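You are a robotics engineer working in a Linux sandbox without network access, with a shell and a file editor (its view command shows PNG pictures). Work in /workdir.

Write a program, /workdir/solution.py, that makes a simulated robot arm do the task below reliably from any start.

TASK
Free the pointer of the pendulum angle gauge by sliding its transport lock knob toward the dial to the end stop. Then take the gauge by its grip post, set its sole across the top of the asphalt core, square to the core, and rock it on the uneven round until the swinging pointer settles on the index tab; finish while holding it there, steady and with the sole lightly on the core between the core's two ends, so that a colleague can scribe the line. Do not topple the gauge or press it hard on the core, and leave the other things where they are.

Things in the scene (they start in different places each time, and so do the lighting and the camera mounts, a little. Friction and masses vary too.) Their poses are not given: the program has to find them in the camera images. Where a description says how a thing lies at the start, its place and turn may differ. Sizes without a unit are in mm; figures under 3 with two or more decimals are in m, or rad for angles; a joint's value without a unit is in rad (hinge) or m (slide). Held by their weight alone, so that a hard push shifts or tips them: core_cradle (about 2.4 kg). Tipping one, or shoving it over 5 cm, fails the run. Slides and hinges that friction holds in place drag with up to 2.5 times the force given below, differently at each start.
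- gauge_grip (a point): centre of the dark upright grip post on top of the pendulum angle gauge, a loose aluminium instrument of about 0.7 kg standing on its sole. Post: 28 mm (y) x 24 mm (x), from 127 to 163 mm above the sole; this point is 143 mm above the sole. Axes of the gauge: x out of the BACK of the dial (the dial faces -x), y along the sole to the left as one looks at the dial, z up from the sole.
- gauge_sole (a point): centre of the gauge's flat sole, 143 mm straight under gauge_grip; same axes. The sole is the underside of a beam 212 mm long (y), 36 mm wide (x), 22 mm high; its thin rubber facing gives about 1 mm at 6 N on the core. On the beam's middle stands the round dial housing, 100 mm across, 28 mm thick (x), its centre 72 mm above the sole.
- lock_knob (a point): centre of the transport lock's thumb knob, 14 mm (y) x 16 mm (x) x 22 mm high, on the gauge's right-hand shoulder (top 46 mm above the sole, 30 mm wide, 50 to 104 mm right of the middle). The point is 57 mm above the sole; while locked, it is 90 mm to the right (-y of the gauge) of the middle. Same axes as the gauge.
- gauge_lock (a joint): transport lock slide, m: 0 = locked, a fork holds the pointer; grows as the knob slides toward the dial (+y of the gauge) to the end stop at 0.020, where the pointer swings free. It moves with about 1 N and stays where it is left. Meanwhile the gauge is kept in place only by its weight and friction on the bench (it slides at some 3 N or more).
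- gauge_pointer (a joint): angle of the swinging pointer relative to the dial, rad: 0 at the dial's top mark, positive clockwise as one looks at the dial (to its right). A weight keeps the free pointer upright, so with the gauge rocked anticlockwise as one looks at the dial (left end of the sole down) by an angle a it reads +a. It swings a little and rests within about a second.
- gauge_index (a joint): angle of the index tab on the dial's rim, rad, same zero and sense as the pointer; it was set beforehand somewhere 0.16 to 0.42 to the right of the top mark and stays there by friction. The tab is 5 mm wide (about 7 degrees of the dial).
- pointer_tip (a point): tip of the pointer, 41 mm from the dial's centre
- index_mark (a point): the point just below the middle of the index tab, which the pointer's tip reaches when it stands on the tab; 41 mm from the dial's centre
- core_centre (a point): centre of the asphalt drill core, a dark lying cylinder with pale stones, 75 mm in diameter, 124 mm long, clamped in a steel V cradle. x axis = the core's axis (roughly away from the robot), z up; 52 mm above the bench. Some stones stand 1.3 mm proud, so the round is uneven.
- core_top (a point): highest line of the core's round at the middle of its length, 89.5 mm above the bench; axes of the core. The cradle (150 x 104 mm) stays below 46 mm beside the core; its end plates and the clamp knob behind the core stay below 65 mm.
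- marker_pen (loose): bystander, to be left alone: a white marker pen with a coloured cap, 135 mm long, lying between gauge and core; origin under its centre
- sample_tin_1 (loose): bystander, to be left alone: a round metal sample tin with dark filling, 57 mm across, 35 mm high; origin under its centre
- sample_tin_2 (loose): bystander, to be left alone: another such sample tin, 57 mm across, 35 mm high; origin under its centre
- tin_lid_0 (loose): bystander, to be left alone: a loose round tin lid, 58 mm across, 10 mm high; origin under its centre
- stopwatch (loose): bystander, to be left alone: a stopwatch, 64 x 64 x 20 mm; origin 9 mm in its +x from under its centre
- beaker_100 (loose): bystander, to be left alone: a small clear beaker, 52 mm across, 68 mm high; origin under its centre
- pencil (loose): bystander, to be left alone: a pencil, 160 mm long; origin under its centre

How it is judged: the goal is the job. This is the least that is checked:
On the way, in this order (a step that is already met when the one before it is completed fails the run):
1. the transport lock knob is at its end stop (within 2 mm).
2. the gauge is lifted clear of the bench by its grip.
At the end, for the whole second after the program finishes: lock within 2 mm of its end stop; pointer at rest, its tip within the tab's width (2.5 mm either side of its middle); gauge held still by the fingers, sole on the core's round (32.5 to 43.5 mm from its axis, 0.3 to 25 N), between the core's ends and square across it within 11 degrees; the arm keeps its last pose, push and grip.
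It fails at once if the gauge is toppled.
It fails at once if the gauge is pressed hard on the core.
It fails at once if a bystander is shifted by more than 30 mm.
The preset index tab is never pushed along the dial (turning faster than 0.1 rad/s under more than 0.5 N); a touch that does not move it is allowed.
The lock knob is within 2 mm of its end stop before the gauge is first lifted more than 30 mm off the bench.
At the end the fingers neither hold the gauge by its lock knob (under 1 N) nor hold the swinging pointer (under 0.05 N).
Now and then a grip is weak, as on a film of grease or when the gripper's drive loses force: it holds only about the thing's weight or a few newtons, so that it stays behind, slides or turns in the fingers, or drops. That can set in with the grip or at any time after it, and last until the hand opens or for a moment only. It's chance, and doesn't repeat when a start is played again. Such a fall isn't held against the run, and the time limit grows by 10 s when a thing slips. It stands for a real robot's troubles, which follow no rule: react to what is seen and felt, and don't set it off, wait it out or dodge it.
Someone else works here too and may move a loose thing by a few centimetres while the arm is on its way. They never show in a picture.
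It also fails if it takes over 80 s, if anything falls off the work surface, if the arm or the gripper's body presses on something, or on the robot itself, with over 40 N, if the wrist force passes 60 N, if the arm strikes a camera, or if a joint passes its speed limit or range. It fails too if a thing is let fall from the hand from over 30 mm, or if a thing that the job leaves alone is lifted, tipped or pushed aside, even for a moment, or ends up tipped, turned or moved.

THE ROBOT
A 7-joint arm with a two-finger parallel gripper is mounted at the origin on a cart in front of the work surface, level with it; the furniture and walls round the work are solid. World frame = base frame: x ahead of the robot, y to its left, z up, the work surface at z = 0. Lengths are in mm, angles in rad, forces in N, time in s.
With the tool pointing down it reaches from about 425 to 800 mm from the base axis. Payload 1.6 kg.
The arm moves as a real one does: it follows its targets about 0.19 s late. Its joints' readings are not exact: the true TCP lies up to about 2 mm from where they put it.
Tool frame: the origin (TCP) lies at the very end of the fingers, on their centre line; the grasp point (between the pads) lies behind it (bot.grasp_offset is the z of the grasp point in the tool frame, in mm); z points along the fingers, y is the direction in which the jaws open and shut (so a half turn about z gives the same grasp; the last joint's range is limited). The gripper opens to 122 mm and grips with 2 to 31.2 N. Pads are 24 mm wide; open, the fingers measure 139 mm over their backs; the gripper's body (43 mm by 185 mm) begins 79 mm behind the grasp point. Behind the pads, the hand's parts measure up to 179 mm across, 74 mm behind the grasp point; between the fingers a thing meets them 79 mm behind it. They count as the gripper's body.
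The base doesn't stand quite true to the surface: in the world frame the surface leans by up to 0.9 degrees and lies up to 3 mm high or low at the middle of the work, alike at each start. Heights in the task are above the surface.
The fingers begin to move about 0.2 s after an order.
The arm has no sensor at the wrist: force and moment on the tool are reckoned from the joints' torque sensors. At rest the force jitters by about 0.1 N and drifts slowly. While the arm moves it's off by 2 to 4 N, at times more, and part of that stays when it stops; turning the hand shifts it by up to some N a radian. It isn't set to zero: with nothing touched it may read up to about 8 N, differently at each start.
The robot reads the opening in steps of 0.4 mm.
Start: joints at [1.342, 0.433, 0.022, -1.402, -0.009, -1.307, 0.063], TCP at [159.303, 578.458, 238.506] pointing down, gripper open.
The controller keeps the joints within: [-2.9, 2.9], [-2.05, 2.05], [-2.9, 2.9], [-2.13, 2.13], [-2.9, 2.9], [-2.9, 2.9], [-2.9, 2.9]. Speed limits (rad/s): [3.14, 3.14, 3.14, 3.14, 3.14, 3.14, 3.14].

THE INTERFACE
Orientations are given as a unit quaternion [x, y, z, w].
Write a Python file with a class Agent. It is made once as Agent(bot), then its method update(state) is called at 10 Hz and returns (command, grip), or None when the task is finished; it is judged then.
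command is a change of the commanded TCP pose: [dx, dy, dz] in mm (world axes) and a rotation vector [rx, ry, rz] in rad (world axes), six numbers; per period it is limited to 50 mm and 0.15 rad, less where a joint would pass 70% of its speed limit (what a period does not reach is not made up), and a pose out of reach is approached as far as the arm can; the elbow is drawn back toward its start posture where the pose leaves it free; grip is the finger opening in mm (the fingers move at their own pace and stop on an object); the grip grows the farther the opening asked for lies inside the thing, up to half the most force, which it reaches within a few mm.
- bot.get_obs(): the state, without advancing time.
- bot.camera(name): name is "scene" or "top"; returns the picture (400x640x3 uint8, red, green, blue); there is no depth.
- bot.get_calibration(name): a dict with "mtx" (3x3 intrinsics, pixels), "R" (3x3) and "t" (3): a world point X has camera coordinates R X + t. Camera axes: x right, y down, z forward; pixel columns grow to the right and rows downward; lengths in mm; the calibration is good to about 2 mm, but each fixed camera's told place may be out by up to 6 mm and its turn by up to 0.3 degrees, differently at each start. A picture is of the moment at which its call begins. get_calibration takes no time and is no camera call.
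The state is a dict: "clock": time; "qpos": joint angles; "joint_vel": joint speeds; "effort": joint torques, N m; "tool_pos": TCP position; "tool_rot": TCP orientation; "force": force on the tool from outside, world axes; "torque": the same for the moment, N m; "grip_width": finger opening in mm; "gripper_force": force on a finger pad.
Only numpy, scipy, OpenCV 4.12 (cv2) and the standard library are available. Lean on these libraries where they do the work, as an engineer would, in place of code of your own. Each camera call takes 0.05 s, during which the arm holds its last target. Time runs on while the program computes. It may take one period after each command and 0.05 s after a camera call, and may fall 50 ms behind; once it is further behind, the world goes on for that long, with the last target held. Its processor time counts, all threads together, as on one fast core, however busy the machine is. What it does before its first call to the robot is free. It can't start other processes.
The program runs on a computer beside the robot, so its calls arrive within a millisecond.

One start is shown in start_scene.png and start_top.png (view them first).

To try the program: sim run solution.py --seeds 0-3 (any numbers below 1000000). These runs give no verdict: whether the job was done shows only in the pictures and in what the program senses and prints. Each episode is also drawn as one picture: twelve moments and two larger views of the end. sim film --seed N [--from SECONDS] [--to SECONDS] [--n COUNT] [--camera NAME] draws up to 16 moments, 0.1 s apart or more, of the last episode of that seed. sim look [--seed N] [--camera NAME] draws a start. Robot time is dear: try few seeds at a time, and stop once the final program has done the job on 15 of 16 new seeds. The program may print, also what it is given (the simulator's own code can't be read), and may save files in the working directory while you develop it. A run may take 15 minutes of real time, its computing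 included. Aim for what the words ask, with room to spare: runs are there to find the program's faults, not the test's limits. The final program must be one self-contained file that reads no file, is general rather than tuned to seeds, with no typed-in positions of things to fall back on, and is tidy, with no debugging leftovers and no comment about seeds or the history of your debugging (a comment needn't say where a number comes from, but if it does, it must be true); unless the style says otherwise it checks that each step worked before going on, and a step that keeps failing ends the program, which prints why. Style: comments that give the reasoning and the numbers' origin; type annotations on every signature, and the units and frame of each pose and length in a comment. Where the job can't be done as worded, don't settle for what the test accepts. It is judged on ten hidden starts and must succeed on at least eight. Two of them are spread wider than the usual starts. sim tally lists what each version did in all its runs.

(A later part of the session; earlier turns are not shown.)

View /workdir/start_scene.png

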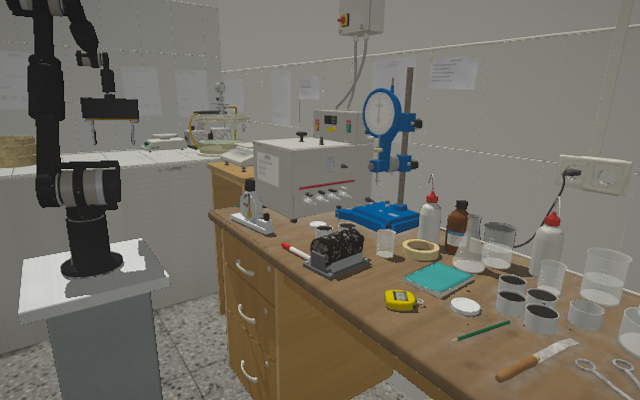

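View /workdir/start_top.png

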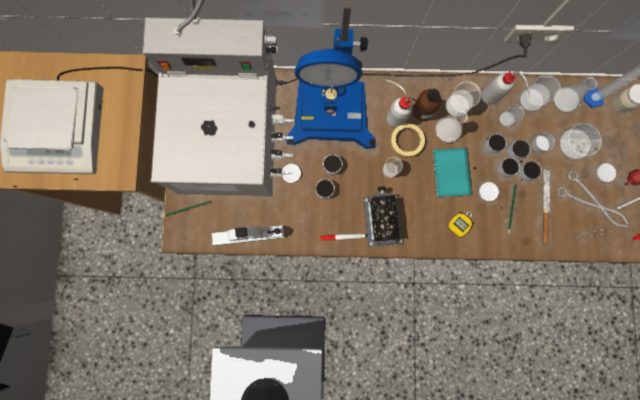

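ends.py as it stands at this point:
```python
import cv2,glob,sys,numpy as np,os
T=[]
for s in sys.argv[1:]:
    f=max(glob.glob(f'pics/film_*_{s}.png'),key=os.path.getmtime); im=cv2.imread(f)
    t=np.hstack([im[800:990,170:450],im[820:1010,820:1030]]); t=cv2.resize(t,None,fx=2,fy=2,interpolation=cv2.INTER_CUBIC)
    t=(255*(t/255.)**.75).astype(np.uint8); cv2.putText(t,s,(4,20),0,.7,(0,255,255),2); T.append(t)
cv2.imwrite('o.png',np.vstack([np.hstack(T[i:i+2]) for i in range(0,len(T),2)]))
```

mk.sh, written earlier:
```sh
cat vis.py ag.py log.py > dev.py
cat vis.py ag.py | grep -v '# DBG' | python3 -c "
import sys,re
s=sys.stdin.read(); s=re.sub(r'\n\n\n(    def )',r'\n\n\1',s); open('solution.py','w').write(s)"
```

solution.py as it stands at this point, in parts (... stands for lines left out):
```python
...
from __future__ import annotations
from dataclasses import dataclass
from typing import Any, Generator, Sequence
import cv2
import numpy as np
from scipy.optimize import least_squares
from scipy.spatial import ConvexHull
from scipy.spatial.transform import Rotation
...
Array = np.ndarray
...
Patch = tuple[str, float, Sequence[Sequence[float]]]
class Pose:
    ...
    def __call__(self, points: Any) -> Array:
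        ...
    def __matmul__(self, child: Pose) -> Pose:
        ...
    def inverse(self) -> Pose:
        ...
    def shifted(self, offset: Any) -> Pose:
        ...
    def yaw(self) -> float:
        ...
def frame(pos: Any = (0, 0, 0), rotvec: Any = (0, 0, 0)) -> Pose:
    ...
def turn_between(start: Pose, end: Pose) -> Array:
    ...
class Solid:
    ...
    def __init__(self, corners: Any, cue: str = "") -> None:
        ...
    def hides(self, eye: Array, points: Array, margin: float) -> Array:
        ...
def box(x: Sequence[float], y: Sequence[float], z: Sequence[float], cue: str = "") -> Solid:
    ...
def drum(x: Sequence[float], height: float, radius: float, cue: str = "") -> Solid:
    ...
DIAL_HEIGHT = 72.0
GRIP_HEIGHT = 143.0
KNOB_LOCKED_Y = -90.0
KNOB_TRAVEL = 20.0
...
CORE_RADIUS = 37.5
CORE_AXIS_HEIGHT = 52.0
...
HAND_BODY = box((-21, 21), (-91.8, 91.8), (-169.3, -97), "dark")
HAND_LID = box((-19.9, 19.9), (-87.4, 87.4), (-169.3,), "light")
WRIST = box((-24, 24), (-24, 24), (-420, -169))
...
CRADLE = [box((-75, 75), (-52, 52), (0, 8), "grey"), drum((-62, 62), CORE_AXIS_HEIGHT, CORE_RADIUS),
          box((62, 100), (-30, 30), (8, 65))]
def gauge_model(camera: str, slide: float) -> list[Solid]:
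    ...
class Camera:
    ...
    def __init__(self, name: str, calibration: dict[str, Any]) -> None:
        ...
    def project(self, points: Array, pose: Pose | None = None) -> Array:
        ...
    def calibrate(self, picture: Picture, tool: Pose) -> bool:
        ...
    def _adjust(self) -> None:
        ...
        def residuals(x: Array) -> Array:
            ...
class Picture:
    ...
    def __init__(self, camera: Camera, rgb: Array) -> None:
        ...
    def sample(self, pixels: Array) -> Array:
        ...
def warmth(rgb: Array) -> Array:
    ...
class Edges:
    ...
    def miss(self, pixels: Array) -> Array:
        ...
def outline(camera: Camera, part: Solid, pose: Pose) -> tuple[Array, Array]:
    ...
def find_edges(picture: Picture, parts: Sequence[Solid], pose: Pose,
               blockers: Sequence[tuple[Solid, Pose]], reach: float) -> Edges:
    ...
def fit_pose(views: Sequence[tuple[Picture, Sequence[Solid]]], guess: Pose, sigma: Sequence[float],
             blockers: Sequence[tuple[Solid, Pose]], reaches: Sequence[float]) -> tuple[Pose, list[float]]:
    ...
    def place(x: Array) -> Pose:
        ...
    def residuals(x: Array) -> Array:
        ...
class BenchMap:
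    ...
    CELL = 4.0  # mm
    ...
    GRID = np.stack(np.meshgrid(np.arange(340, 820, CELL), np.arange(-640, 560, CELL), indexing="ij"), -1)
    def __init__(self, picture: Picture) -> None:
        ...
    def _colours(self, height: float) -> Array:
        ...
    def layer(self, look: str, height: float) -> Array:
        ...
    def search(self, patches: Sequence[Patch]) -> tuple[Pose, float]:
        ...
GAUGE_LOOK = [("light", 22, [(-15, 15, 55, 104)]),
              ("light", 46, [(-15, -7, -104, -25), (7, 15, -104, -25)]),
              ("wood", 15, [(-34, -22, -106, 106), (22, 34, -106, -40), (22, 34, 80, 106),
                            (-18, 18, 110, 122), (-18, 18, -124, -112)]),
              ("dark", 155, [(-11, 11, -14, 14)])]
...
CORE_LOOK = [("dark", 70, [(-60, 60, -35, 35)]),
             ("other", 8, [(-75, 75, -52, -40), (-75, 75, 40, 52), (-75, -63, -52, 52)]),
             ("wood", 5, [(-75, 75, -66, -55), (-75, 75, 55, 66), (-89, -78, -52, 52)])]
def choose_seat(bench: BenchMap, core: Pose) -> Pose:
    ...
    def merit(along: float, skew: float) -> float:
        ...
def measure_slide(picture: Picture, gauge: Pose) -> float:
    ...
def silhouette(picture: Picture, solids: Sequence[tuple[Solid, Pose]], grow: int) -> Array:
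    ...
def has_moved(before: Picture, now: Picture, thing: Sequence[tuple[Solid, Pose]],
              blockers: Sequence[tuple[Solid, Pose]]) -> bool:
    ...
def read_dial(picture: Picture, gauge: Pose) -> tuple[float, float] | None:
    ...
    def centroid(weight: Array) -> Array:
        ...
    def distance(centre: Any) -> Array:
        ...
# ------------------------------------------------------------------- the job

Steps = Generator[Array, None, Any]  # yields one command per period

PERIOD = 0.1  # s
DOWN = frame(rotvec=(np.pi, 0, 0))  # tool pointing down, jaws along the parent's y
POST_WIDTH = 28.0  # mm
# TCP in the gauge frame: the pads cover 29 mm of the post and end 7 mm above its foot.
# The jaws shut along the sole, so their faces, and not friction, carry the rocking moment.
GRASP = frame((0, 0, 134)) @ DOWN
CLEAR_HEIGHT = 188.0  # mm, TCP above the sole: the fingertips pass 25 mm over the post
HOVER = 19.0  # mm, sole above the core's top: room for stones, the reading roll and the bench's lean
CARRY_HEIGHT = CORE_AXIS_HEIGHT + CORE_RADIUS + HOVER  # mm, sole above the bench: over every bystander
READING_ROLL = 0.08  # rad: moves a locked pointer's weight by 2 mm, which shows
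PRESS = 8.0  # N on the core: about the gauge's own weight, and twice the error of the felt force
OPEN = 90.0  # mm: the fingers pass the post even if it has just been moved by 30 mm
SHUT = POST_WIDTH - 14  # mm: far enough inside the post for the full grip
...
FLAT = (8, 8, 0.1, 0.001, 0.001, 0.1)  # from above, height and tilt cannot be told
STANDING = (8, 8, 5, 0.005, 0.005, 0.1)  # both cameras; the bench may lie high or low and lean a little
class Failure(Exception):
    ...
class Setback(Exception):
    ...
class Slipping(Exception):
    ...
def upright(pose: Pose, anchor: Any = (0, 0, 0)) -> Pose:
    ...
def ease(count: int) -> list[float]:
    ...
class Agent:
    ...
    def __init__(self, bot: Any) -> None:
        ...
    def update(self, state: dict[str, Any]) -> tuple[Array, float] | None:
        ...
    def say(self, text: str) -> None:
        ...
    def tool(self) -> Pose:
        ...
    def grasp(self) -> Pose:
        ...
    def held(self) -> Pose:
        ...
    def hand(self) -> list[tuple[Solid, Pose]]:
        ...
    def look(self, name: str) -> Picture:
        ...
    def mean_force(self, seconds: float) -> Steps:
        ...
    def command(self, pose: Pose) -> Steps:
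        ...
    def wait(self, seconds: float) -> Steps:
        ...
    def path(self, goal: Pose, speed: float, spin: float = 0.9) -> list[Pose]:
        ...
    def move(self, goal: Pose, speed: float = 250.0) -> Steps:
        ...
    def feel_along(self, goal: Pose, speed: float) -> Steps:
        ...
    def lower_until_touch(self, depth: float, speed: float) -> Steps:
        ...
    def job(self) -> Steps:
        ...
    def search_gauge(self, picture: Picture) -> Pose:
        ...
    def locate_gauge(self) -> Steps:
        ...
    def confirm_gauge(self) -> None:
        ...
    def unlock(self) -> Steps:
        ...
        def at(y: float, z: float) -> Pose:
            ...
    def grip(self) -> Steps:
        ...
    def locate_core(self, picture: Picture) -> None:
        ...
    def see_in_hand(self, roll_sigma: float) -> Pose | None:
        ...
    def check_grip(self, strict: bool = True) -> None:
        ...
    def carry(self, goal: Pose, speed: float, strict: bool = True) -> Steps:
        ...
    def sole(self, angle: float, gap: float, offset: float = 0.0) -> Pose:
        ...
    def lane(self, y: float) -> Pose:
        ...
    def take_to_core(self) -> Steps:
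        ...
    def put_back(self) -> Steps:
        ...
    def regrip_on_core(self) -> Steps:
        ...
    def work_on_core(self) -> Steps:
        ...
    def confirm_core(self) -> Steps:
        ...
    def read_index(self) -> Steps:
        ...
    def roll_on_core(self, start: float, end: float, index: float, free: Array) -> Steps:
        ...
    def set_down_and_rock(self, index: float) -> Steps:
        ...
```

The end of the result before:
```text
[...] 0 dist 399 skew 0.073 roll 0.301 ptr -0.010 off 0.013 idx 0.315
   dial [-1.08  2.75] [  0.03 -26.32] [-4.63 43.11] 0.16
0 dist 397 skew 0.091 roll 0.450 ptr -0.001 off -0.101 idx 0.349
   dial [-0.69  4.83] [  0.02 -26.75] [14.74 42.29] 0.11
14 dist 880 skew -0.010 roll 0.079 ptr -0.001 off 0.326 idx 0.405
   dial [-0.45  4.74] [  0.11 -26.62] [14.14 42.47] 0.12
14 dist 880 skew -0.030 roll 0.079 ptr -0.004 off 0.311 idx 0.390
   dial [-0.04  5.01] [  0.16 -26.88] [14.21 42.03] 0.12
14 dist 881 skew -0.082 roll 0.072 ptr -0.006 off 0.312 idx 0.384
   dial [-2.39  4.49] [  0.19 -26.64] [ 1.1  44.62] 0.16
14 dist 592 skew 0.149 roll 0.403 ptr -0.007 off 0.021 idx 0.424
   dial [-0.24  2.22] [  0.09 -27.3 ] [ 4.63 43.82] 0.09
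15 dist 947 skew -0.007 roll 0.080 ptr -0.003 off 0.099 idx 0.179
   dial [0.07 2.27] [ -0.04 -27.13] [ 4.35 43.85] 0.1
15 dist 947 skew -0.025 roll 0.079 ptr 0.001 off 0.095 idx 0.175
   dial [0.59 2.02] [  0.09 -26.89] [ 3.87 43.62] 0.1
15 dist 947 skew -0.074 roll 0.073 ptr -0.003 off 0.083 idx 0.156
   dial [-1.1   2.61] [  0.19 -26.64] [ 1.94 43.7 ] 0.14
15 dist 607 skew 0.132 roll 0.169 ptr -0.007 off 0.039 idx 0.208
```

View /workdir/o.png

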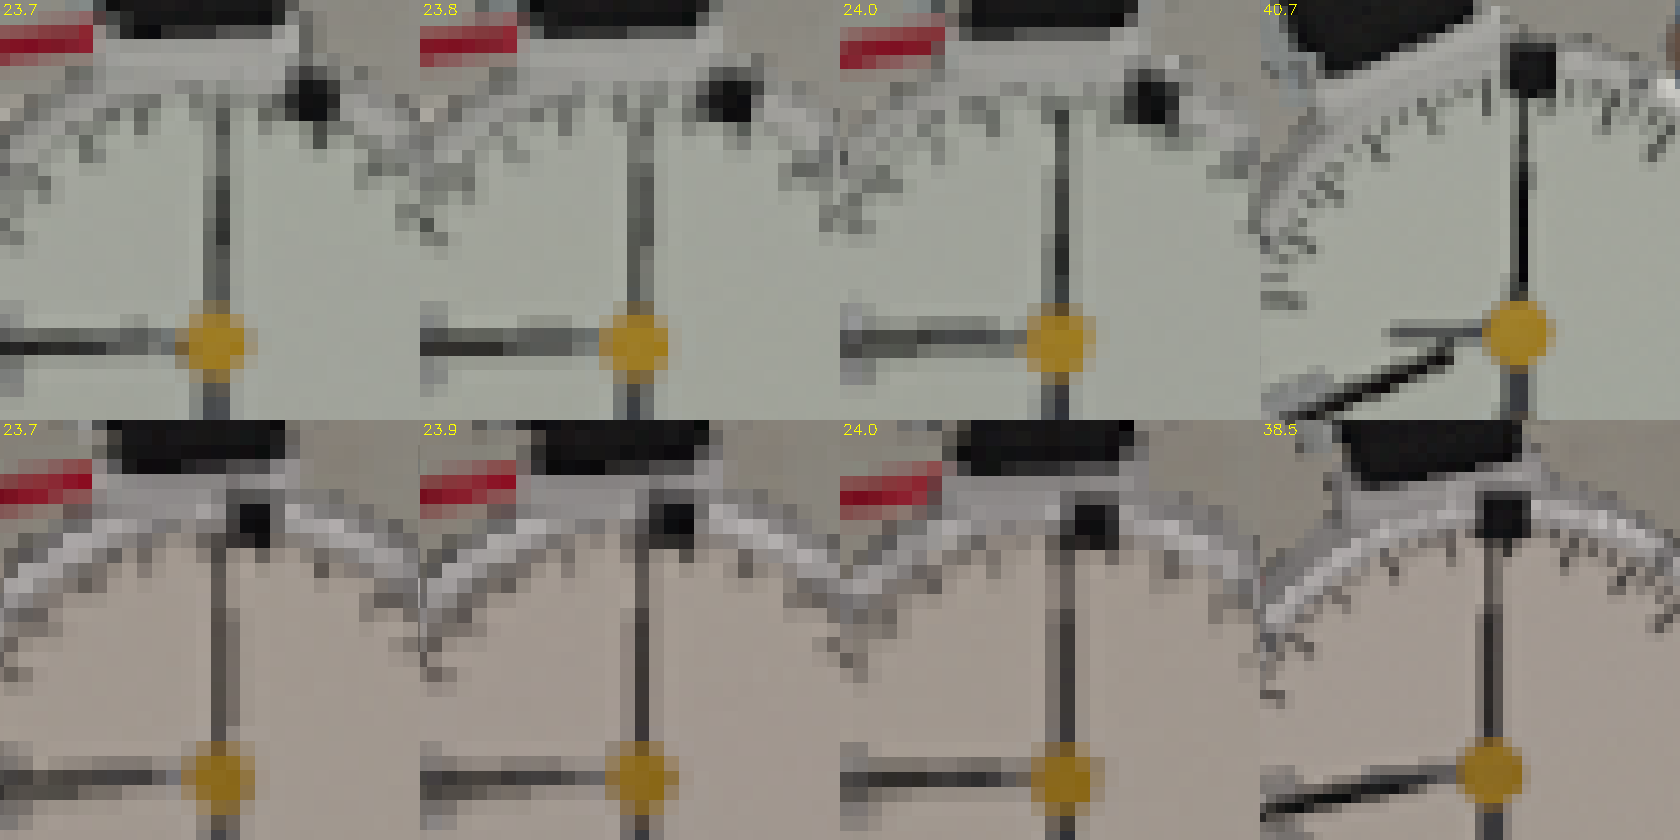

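```bash
cd /workdir; python3 - <<'E'
s=open('ag.py').read()
s=s.replace("(0, 0, 134)","(0, 0, 136)").replace("# TCP in the gauge frame: the pads cover 29 mm of the post and end 7 mm above its foot.","# TCP in the gauge frame: 9 mm above the post's foot, as the outline fit puts the gauge 2 to 3 mm low.")
open('ag.py','w').write(s)
E
sh mk.sh; sim run solution.py --seeds 300-307 | grep -v "drawn\|printed"; python3 ends.py 30{0..7}
```

View /workdir/o.png

```text
seed 300: ran (32.94 s, 1.24 s of it while the program computed)
  peaks (forces smoothed over 0.04 s; joint_speed as a share of its limit): {'wrist_N': 7.75, 'joint_speed': 0.48}; upsets: ['angle_gauge was moved 15 mm at 2.5 s']
     11.9 s  knob seen 20.0 mm along; the gauge gave way by 4.5 mm
     23.0 s  the index tab stands at 0.298 rad
     31.6 s  rocked to the tab with 8.0 N on the core; seen +0.004 rad off in the fingers
     31.6 s  done: holding the gauge on the core with the pointer on the tab
seed 301: ran (33.64 s, 1.29 s of it while the program computed)
  peaks (forces smoothed over 0.04 s; joint_speed as a share of its limit): {'wrist_N': 8.93, 'joint_speed': 0.3}; upsets: ['angle_gauge was moved 23 mm at 2.9 s']
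     12.8 s  knob seen 19.3 mm along; the gauge gave way by 5.0 mm
     24.3 s  the index tab stands at 0.155 rad
     32.3 s  rocked to the tab with 9.1 N on the core; seen -0.000 rad off in the fingers
     32.3 s  done: holding the gauge on the core with the pointer on the tab
seed 302: ran (34.22 s, 1.32 s of it while the program computed)
  peaks (forces smoothed over 0.04 s; joint_speed as a share of its limit): {'wrist_N': 8.94, 'joint_speed': 0.51}; upsets: ['angle_gauge was moved 35 mm at 2.3 s']
     12.3 s  knob seen 21.1 mm along; the gauge gave way by 3.4 mm
     23.4 s  the index tab stands at 0.380 rad
     32.9 s  rocked to the tab with 8.0 N on the core; seen +0.002 rad off in the fingers
     32.9 s  done: holding the gauge on the core with the pointer on the tab
seed 303: ran (32.25 s, 1.3 s of it while the program computed)
  peaks (forces smoothed over 0.04 s; joint_speed as a share of its limit): {'wrist_N': 9.13, 'joint_speed': 0.45}
     12.7 s  knob seen 20.6 mm along; the gauge gave way by 5.3 mm
     22.9 s  the index tab stands at 0.213 rad
     30.9 s  rocked to the tab with 6.3 N on the core; seen +0.003 rad off in the fingers
     30.9 s  done: holding the gauge on the core with the pointer on the tab
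seed 304: ran (35.77 s, 1.32 s of it while the program computed)
  peaks (forces smoothed over 0.04 s; joint_speed as a share of its limit): {'wrist_N': 7.69, 'joint_speed': 0.35}
     12.7 s  knob seen 20.0 mm along; the gauge gave way by 5.5 mm
     22.6 s  the index tab stands at 0.193 rad
     34.4 s  rocked to the tab with 6.8 N on the core; seen +0.002 rad off in the fingers
     34.4 s  done: holding the gauge on the core with the pointer on the tab
seed 305: ran (33.52 s, 1.27 s of it while the program computed)
  peaks (forces smoothed over 0.04 s; joint_speed as a share of its limit): {'wrist_N': 8.35, 'joint_speed': 0.52}; upsets: ['angle_gauge was moved 32 mm at 2.4 s']
     12.4 s  knob seen 19.9 mm along; the gauge gave way by 4.6 mm
     23.3 s  the index tab stands at 0.186 rad
     32.2 s  rocked to the tab with 8.5 N on the core; seen +0.000 rad off in the fingers
     32.2 s  done: holding the gauge on the core with the pointer on the tab
seed 306: ran (38.83 s, 1.33 s of it while the program computed)
  peaks (forces smoothed over 0.04 s; joint_speed as a share of its limit): {'wrist_N': 6.74, 'joint_speed': 0.51}; upsets: ['angle_gauge was moved 31 mm at 2.4 s']
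     12.6 s  knob seen 20.0 mm along; the gauge gave way by 4.5 mm
     23.7 s  the index tab stands at 0.301 rad
     37.5 s  rocked to the tab with 7.2 N on the core; seen -0.005 rad off in the fingers
     37.5 s  done: holding the gauge on the core with the pointer on the tab
seed 307: ran (32.37 s, 1.27 s of it while the program computed)
  peaks (forces smoothed over 0.04 s; joint_speed as a share of its limit): {'wrist_N': 8.05, 'joint_speed': 0.32}
     12.0 s  knob seen 20.1 mm along; the gauge gave way by 3.1 mm
     23.1 s  the index tab stands at 0.217 rad
     31.0 s  rocked to the tab with 9.1 N on the core; seen +0.001 rad off in the fingers
     31.0 s  done: holding the gauge on the core with the pointer on the tab
8 run
```

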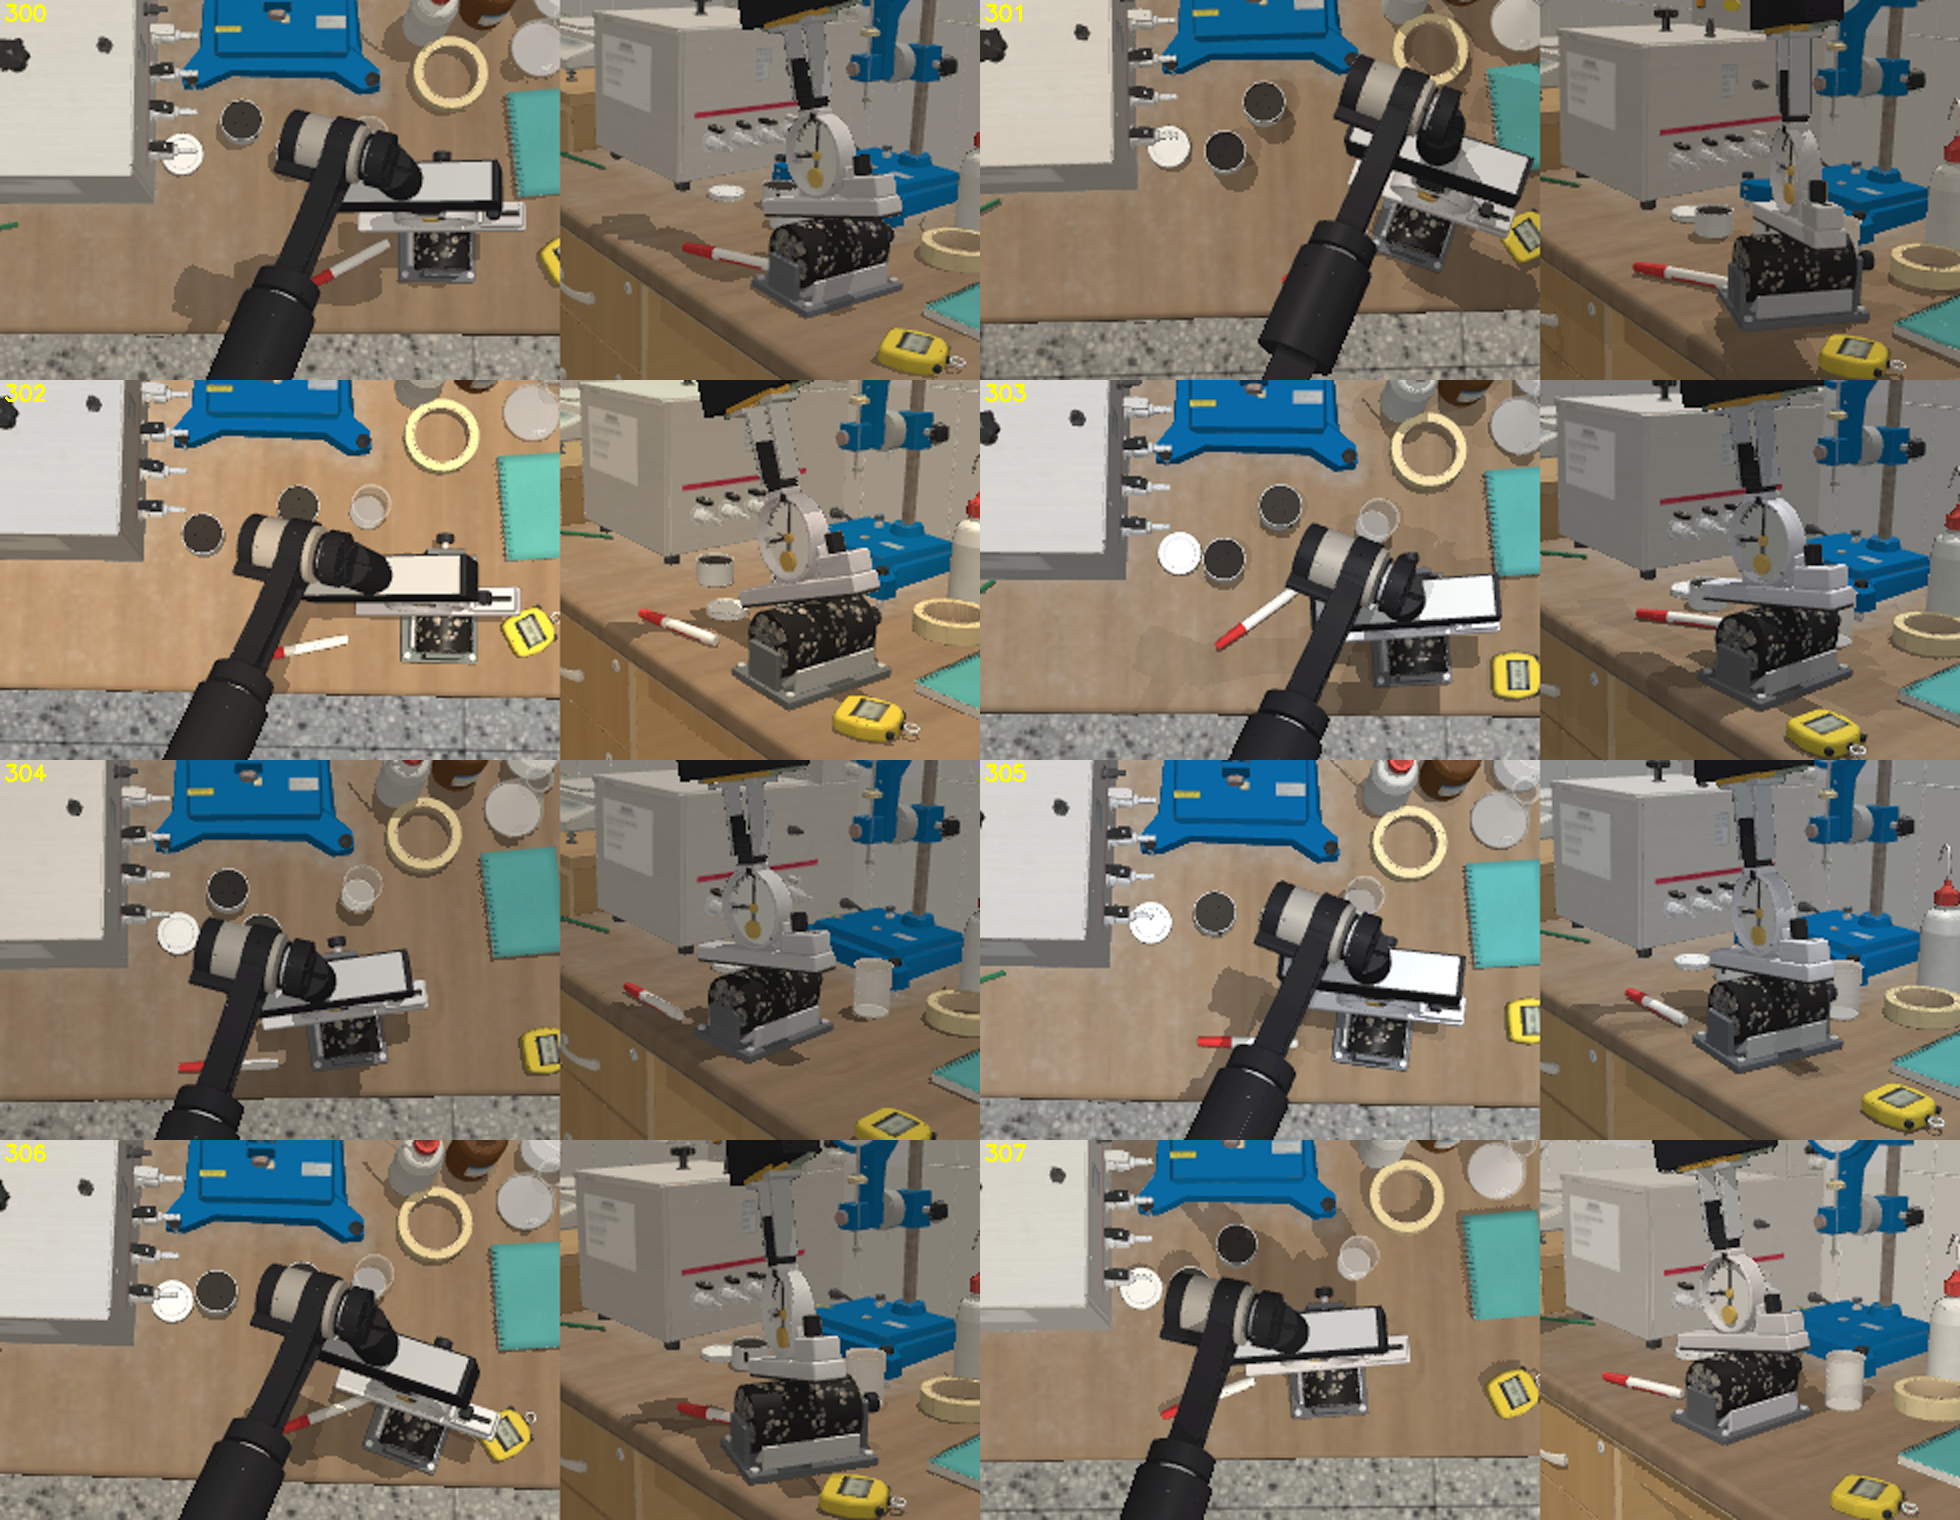

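```bash
cd /workdir; sim run solution.py --seeds 308-315 | grep -v "drawn\|printed"; python3 ends.py 308 309 31{0..5}; sim tally
```

View /workdir/o.png

```text
seed 308: ran (33.95 s, 1.15 s of it while the program computed)
  peaks (forces smoothed over 0.04 s; joint_speed as a share of its limit): {'wrist_N': 8.16, 'joint_speed': 0.46}; upsets: ['angle_gauge was moved 21 mm at 2.4 s']
     12.4 s  knob seen 19.1 mm along; the gauge gave way by 5.8 mm
     23.1 s  the index tab stands at 0.364 rad
     32.6 s  rocked to the tab with 6.9 N on the core; seen -0.005 rad off in the fingers
     32.6 s  done: holding the gauge on the core with the pointer on the tab
seed 309: ran (35.35 s, 1.3 s of it while the program computed)
  peaks (forces smoothed over 0.04 s; joint_speed as a share of its limit): {'wrist_N': 7.21, 'joint_speed': 0.4}
     12.9 s  knob seen 16.5 mm along; the gauge gave way by 5.3 mm
     23.4 s  the index tab stands at 0.430 rad
     34.0 s  rocked to the tab with 9.7 N on the core; seen -0.000 rad off in the fingers
     34.0 s  done: holding the gauge on the core with the pointer on the tab
seed 310: ran (33.45 s, 1.3 s of it while the program computed)
  peaks (forces smoothed over 0.04 s; joint_speed as a share of its limit): {'wrist_N': 7.93, 'joint_speed': 0.52}
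     12.8 s  knob seen 20.6 mm along; the gauge gave way by 4.0 mm
     23.3 s  the index tab stands at 0.269 rad
     32.1 s  rocked to the tab with 6.7 N on the core; seen -0.003 rad off in the fingers
     32.1 s  done: holding the gauge on the core with the pointer on the tab
seed 311: ran (38.01 s, 1.31 s of it while the program computed)
  peaks (forces smoothed over 0.04 s; joint_speed as a share of its limit): {'wrist_N': 8.89, 'joint_speed': 0.49}
     12.4 s  knob seen 21.3 mm along; the gauge gave way by 3.1 mm
     23.8 s  the index tab stands at 0.206 rad
     36.7 s  rocked to the tab with 9.2 N on the core; seen +0.003 rad off in the fingers
     36.7 s  done: holding the gauge on the core with the pointer on the tab
seed 312: ran (39.65 s, 1.55 s of it while the program computed)
  peaks (forces smoothed over 0.04 s; joint_speed as a share of its limit): {'wrist_N': 7.17, 'joint_speed': 0.46}; upsets: ['angle_gauge was moved 31 mm at 6.2 s']
      7.1 s  the gauge has been moved; starting again
     17.6 s  knob seen 20.6 mm along; the gauge gave way by 5.6 mm
     28.2 s  the index tab stands at 0.413 rad
     38.3 s  rocked to the tab with 6.2 N on the core; seen -0.005 rad off in the fingers
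     38.3 s  done: holding the gauge on the core with the pointer on the tab
seed 313: ran (45.2 s, 1.25 s of it while the program computed)
  peaks (forces smoothed over 0.04 s; joint_speed as a share of its limit): {'wrist_N': 7.27, 'joint_speed': 0.46}; upsets: ['angle_gauge was moved 16 mm at 2.2 s']
     12.3 s  knob seen 18.9 mm along; the gauge gave way by 6.1 mm
     22.7 s  the index tab stands at 0.165 rad
     23.0 s  the gauge has slid in the fingers; taking a fresh grip
     31.7 s  the index tab stands at 0.167 rad
     43.9 s  rocked to the tab with 7.9 N on the core; seen -0.014 rad off in the fingers
     43.9 s  done: holding the gauge on the core with the pointer on the tab
seed 314: ran (39.12 s, 1.27 s of it while the program computed)
  peaks (forces smoothed over 0.04 s; joint_speed as a share of its limit): {'wrist_N': 7.1, 'joint_speed': 0.4}; upsets: ['angle_gauge was moved 18 mm at 3.0 s']
     12.6 s  knob seen 20.6 mm along; the gauge gave way by 5.6 mm
     23.1 s  the index tab stands at 0.405 rad
     37.8 s  rocked to the tab with 10.1 N on the core; seen +0.003 rad off in the fingers
     37.8 s  done: holding the gauge on the core with the pointer on the tab
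seed 315: ran (32.7 s, 1.25 s of it while the program computed)
  peaks (forces smoothed over 0.04 s; joint_speed as a share of its limit): {'wrist_N': 6.86, 'joint_speed': 0.38}
     12.5 s  knob seen 20.0 mm along; the gauge gave way by 6.1 mm
     22.6 s  the index tab stands at 0.267 rad
     31.4 s  rocked to the tab with 6.4 N on the core; seen -0.013 rad off in the fingers
     31.4 s  done: holding the gauge on the core with the pointer on the tab
8 run
versions 1-2: 8 runs
version 3, probe2.py: 1 runs, on seeds 3; peak wrist force 1 N, highest fall 0 mm, largest shift of a thing to be left alone 0 mm
version 4, dev.py: 1 runs, on seeds 1; peak wrist force 8 N, highest fall 0 mm, largest shift of a thing to be left alone 0 mm
version 5, dev.py: 2 runs, on seeds 0,3; peak wrist force 9 N, highest fall 0 mm, largest shift of a thing to be left alone 0 mm
version 6, dev.py: 4 runs, on seeds 3,101,122,129; peak wrist force 8 N, highest fall 0 mm, largest shift of a thing to be left alone 0 mm
version 7, devw.py: 1 runs, on seeds 4; peak wrist force 8 N, highest fall 0 mm, largest shift of a thing to be left alone 0 mm
version 8, devw.py: 1 runs, on seeds 5; peak wrist force 7 N, highest fall 0 mm, largest shift of a thing to be left alone 0 mm
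version 9, devw.py: 3 runs, on seeds 2,7,104; peak wrist force 9 N, highest fall 639 mm, largest shift of a thing to be left alone 0 mm
version 10, devw.py: 2 runs, on seeds 7,101; peak wrist force 9 N, highest fall 646 mm, largest shift of a thing to be left alone 1841 mm
version 11, solution.py: 4 runs, on seeds 200-203; peak wrist force 9 N, highest fall 0 mm, largest shift of a thing to be left alone 0 mm
version 12, dev.py: 1 runs, on seeds 203; peak wrist force 7 N, highest fall 0 mm, largest shift of a thing to be left alone 0 mm
version 13, devc.py: 2 runs, on seeds 200-201; peak wrist force 9 N, highest fall 0 mm, largest shift of a thing to be left alone 0 mm
version 14, solution.py as it stands: 16 runs, on seeds 300-315; peak wrist force 9 N, highest fall 0 mm, largest shift of a thing to be left alone 0 mm
```

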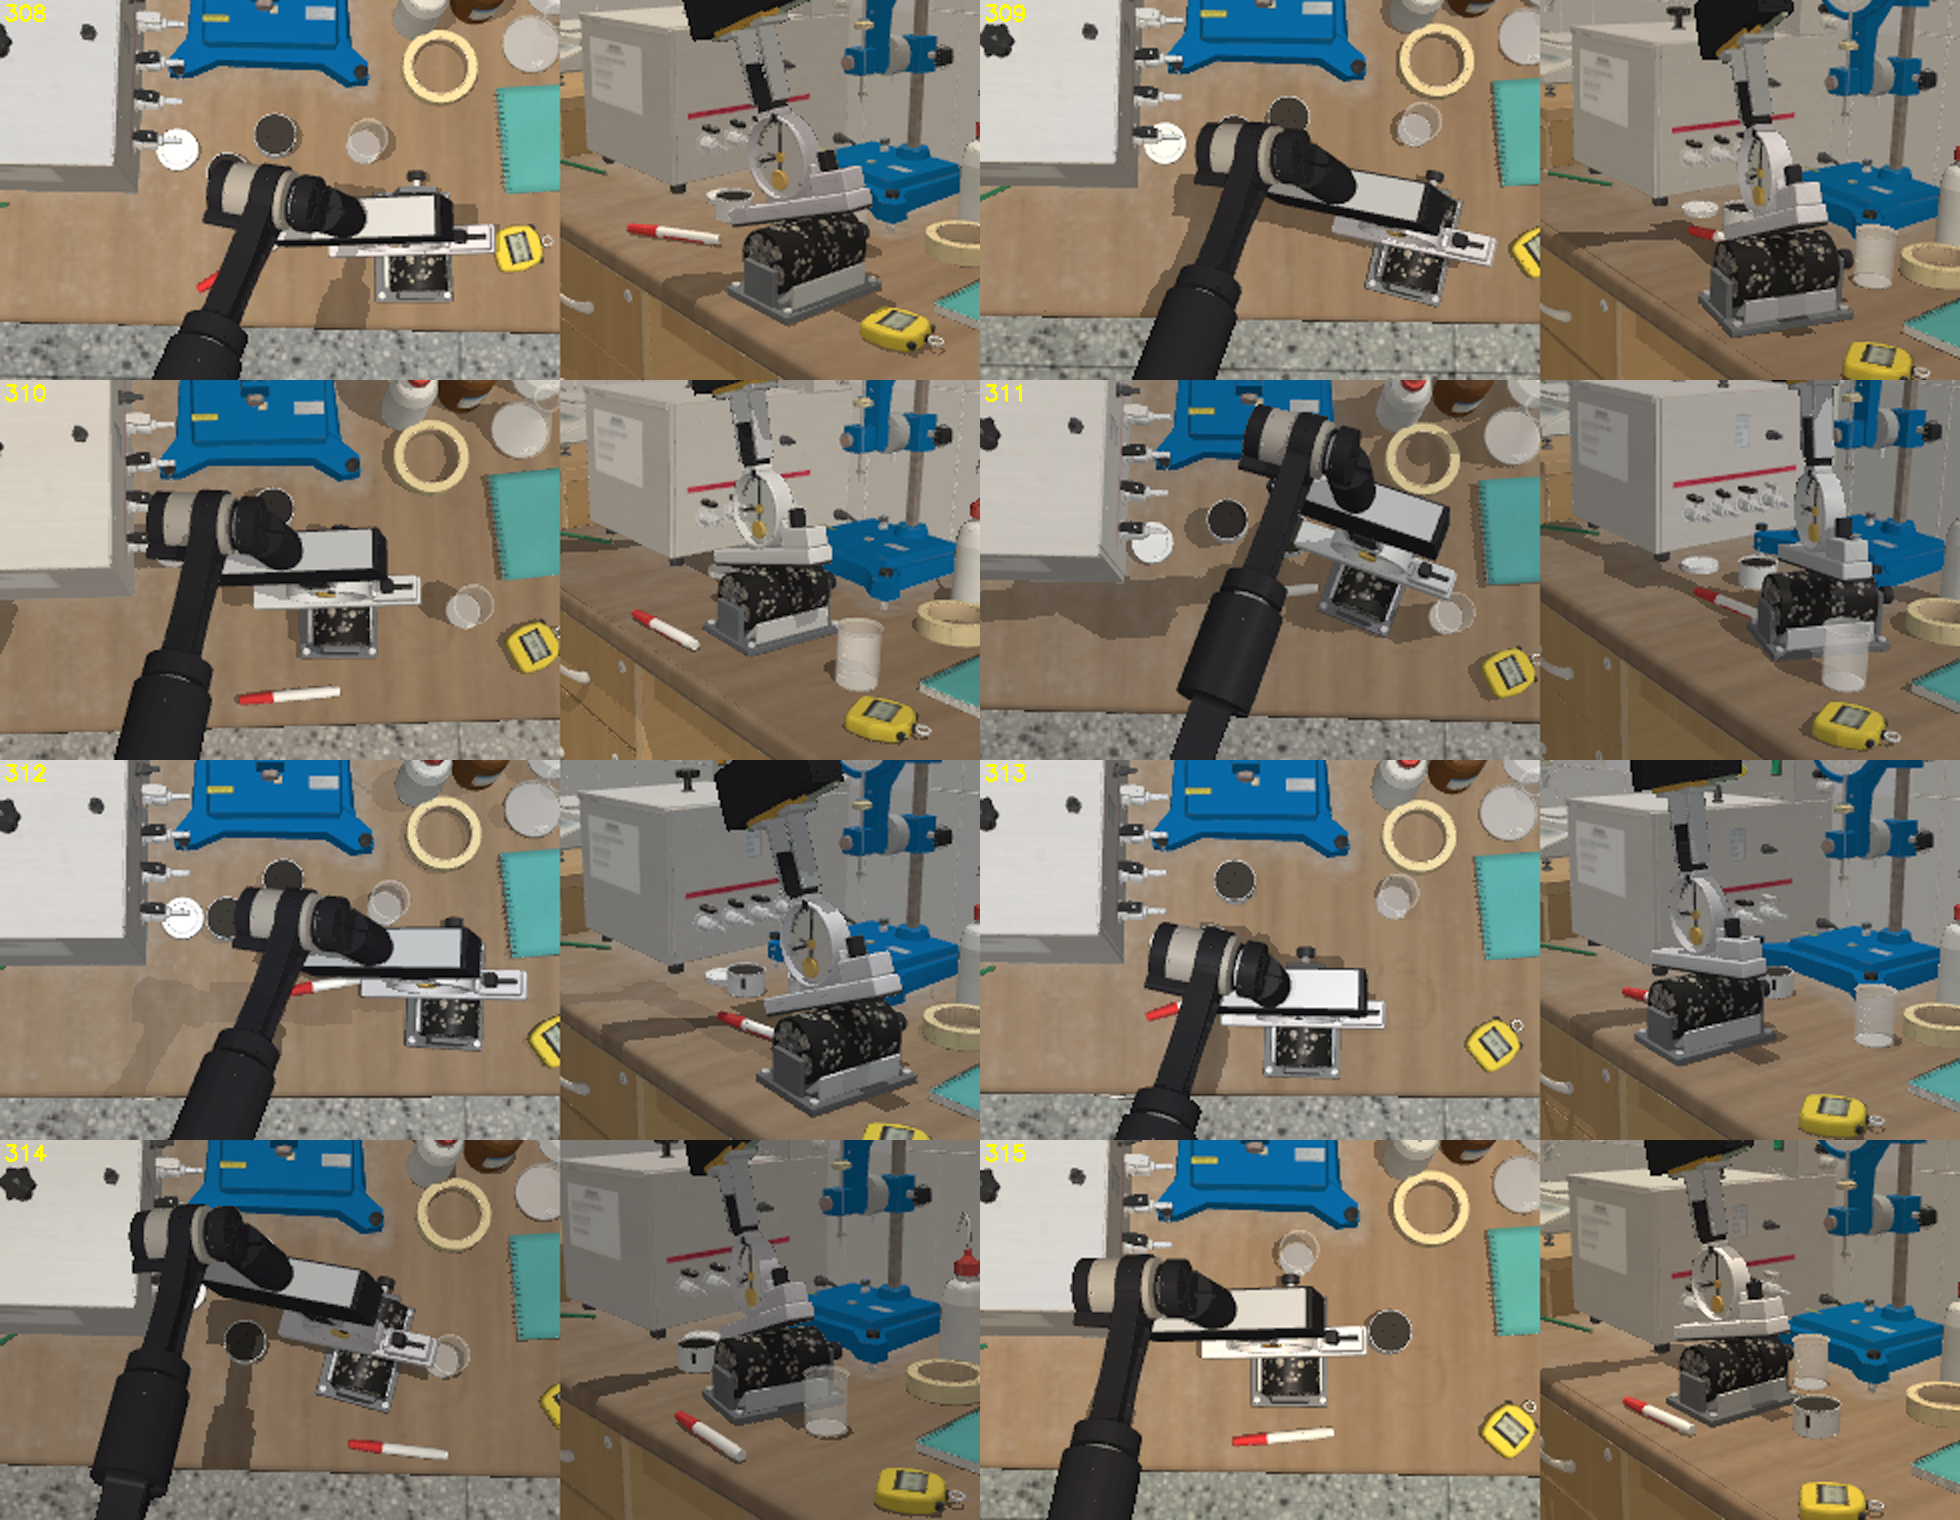

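```bash
cd /workdir; a=$(sim film --seed 309 --from 4 --to 12.8 --n 2 --camera top | awk '{print $2}'); b=$(sim film --seed 313 --from 21.5 --to 27 --n 8 | awk '{print $2}'); python3 -c "
import cv2,numpy as np
a=cv2.imread('$a');b=cv2.imread('$b');print(a.shape,b.shape)
w=1600;f=lambda x:cv2.resize(x,(w,x.shape[0]*w//x.shape[1]),interpolation=cv2.INTER_CUBIC)
cv2.imwrite('o.png',np.vstack([f(a),f(b)]))"; grep -nE "open\(|seed|DBG|pickle" solution.py; python3 - <<'E'
import ast
t=ast.parse(open('/workdir/solution.py').read())
print([n.name for n in ast.walk(t) if isinstance(n,ast.FunctionDef) and (n.returns is None or any(a.annotation is None and a.arg!='self' for a in n.args.args))])
E
```

View /workdir/o.png

```text
(450, 1200, 3) (900, 1200, 3)
[]
```

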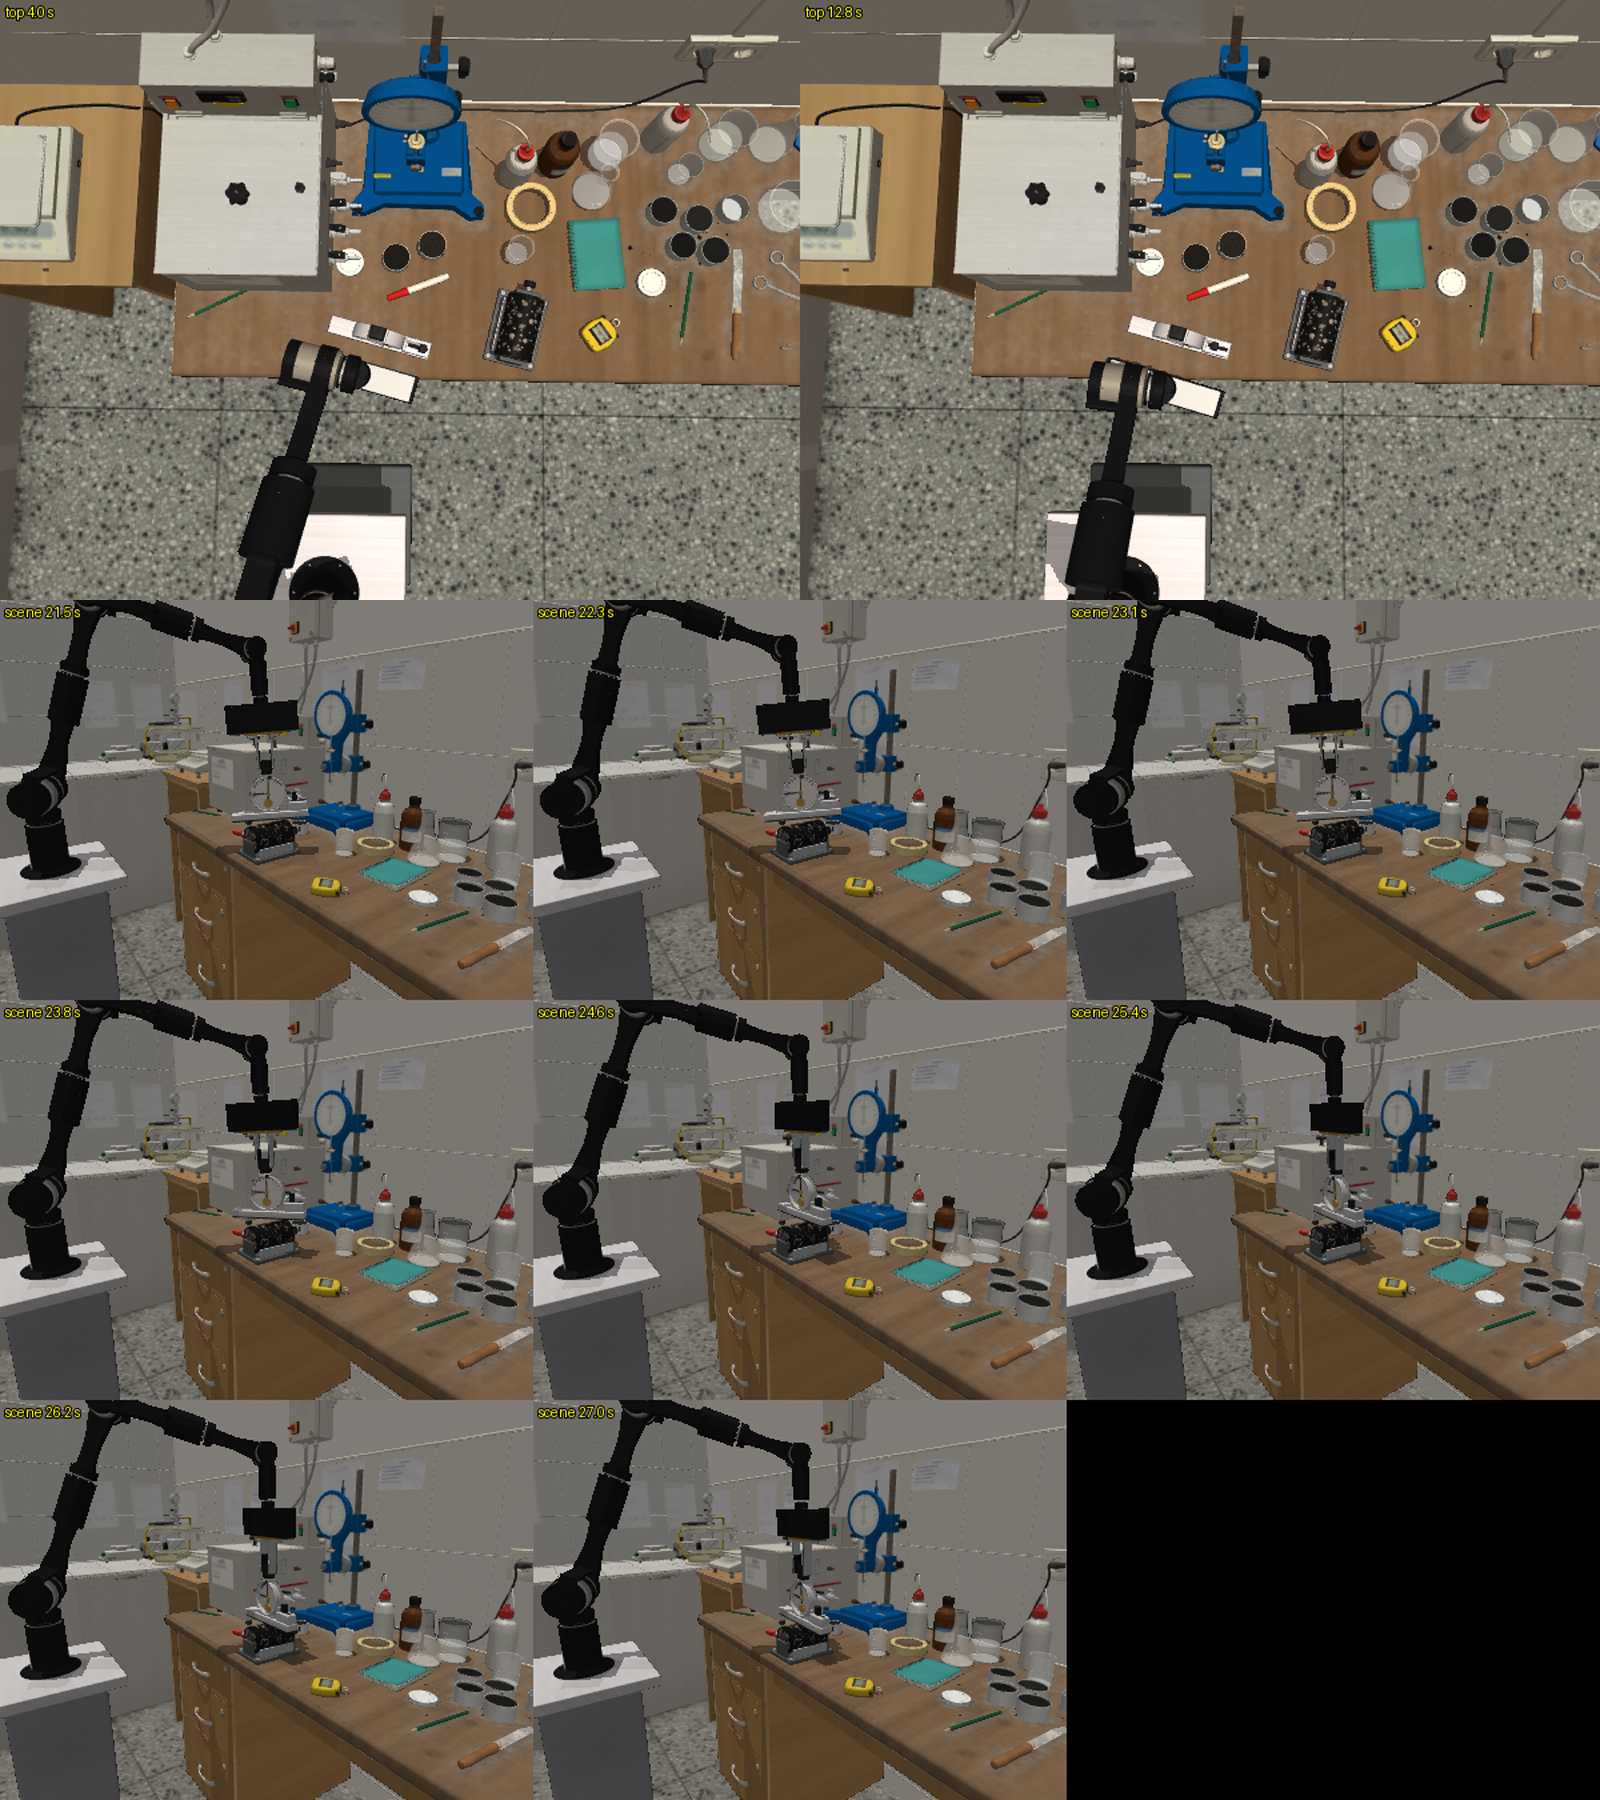

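```bash
cd /workdir; mkdir -p dev; for f in *.py *.sh o.png o2.png d; do [ "$f" != solution.py ] && mv "$f" dev/; done; rm -rf __pycache__; ls; sim tally | tail -1
```

```text
dev
pics
solution.py
start_scene.png
start_top.png
version 14, solution.py as it stands: 16 runs, on seeds 300-315; peak wrist force 9 N, highest fall 0 mm, largest shift of a thing to be left alone 0 mm
```

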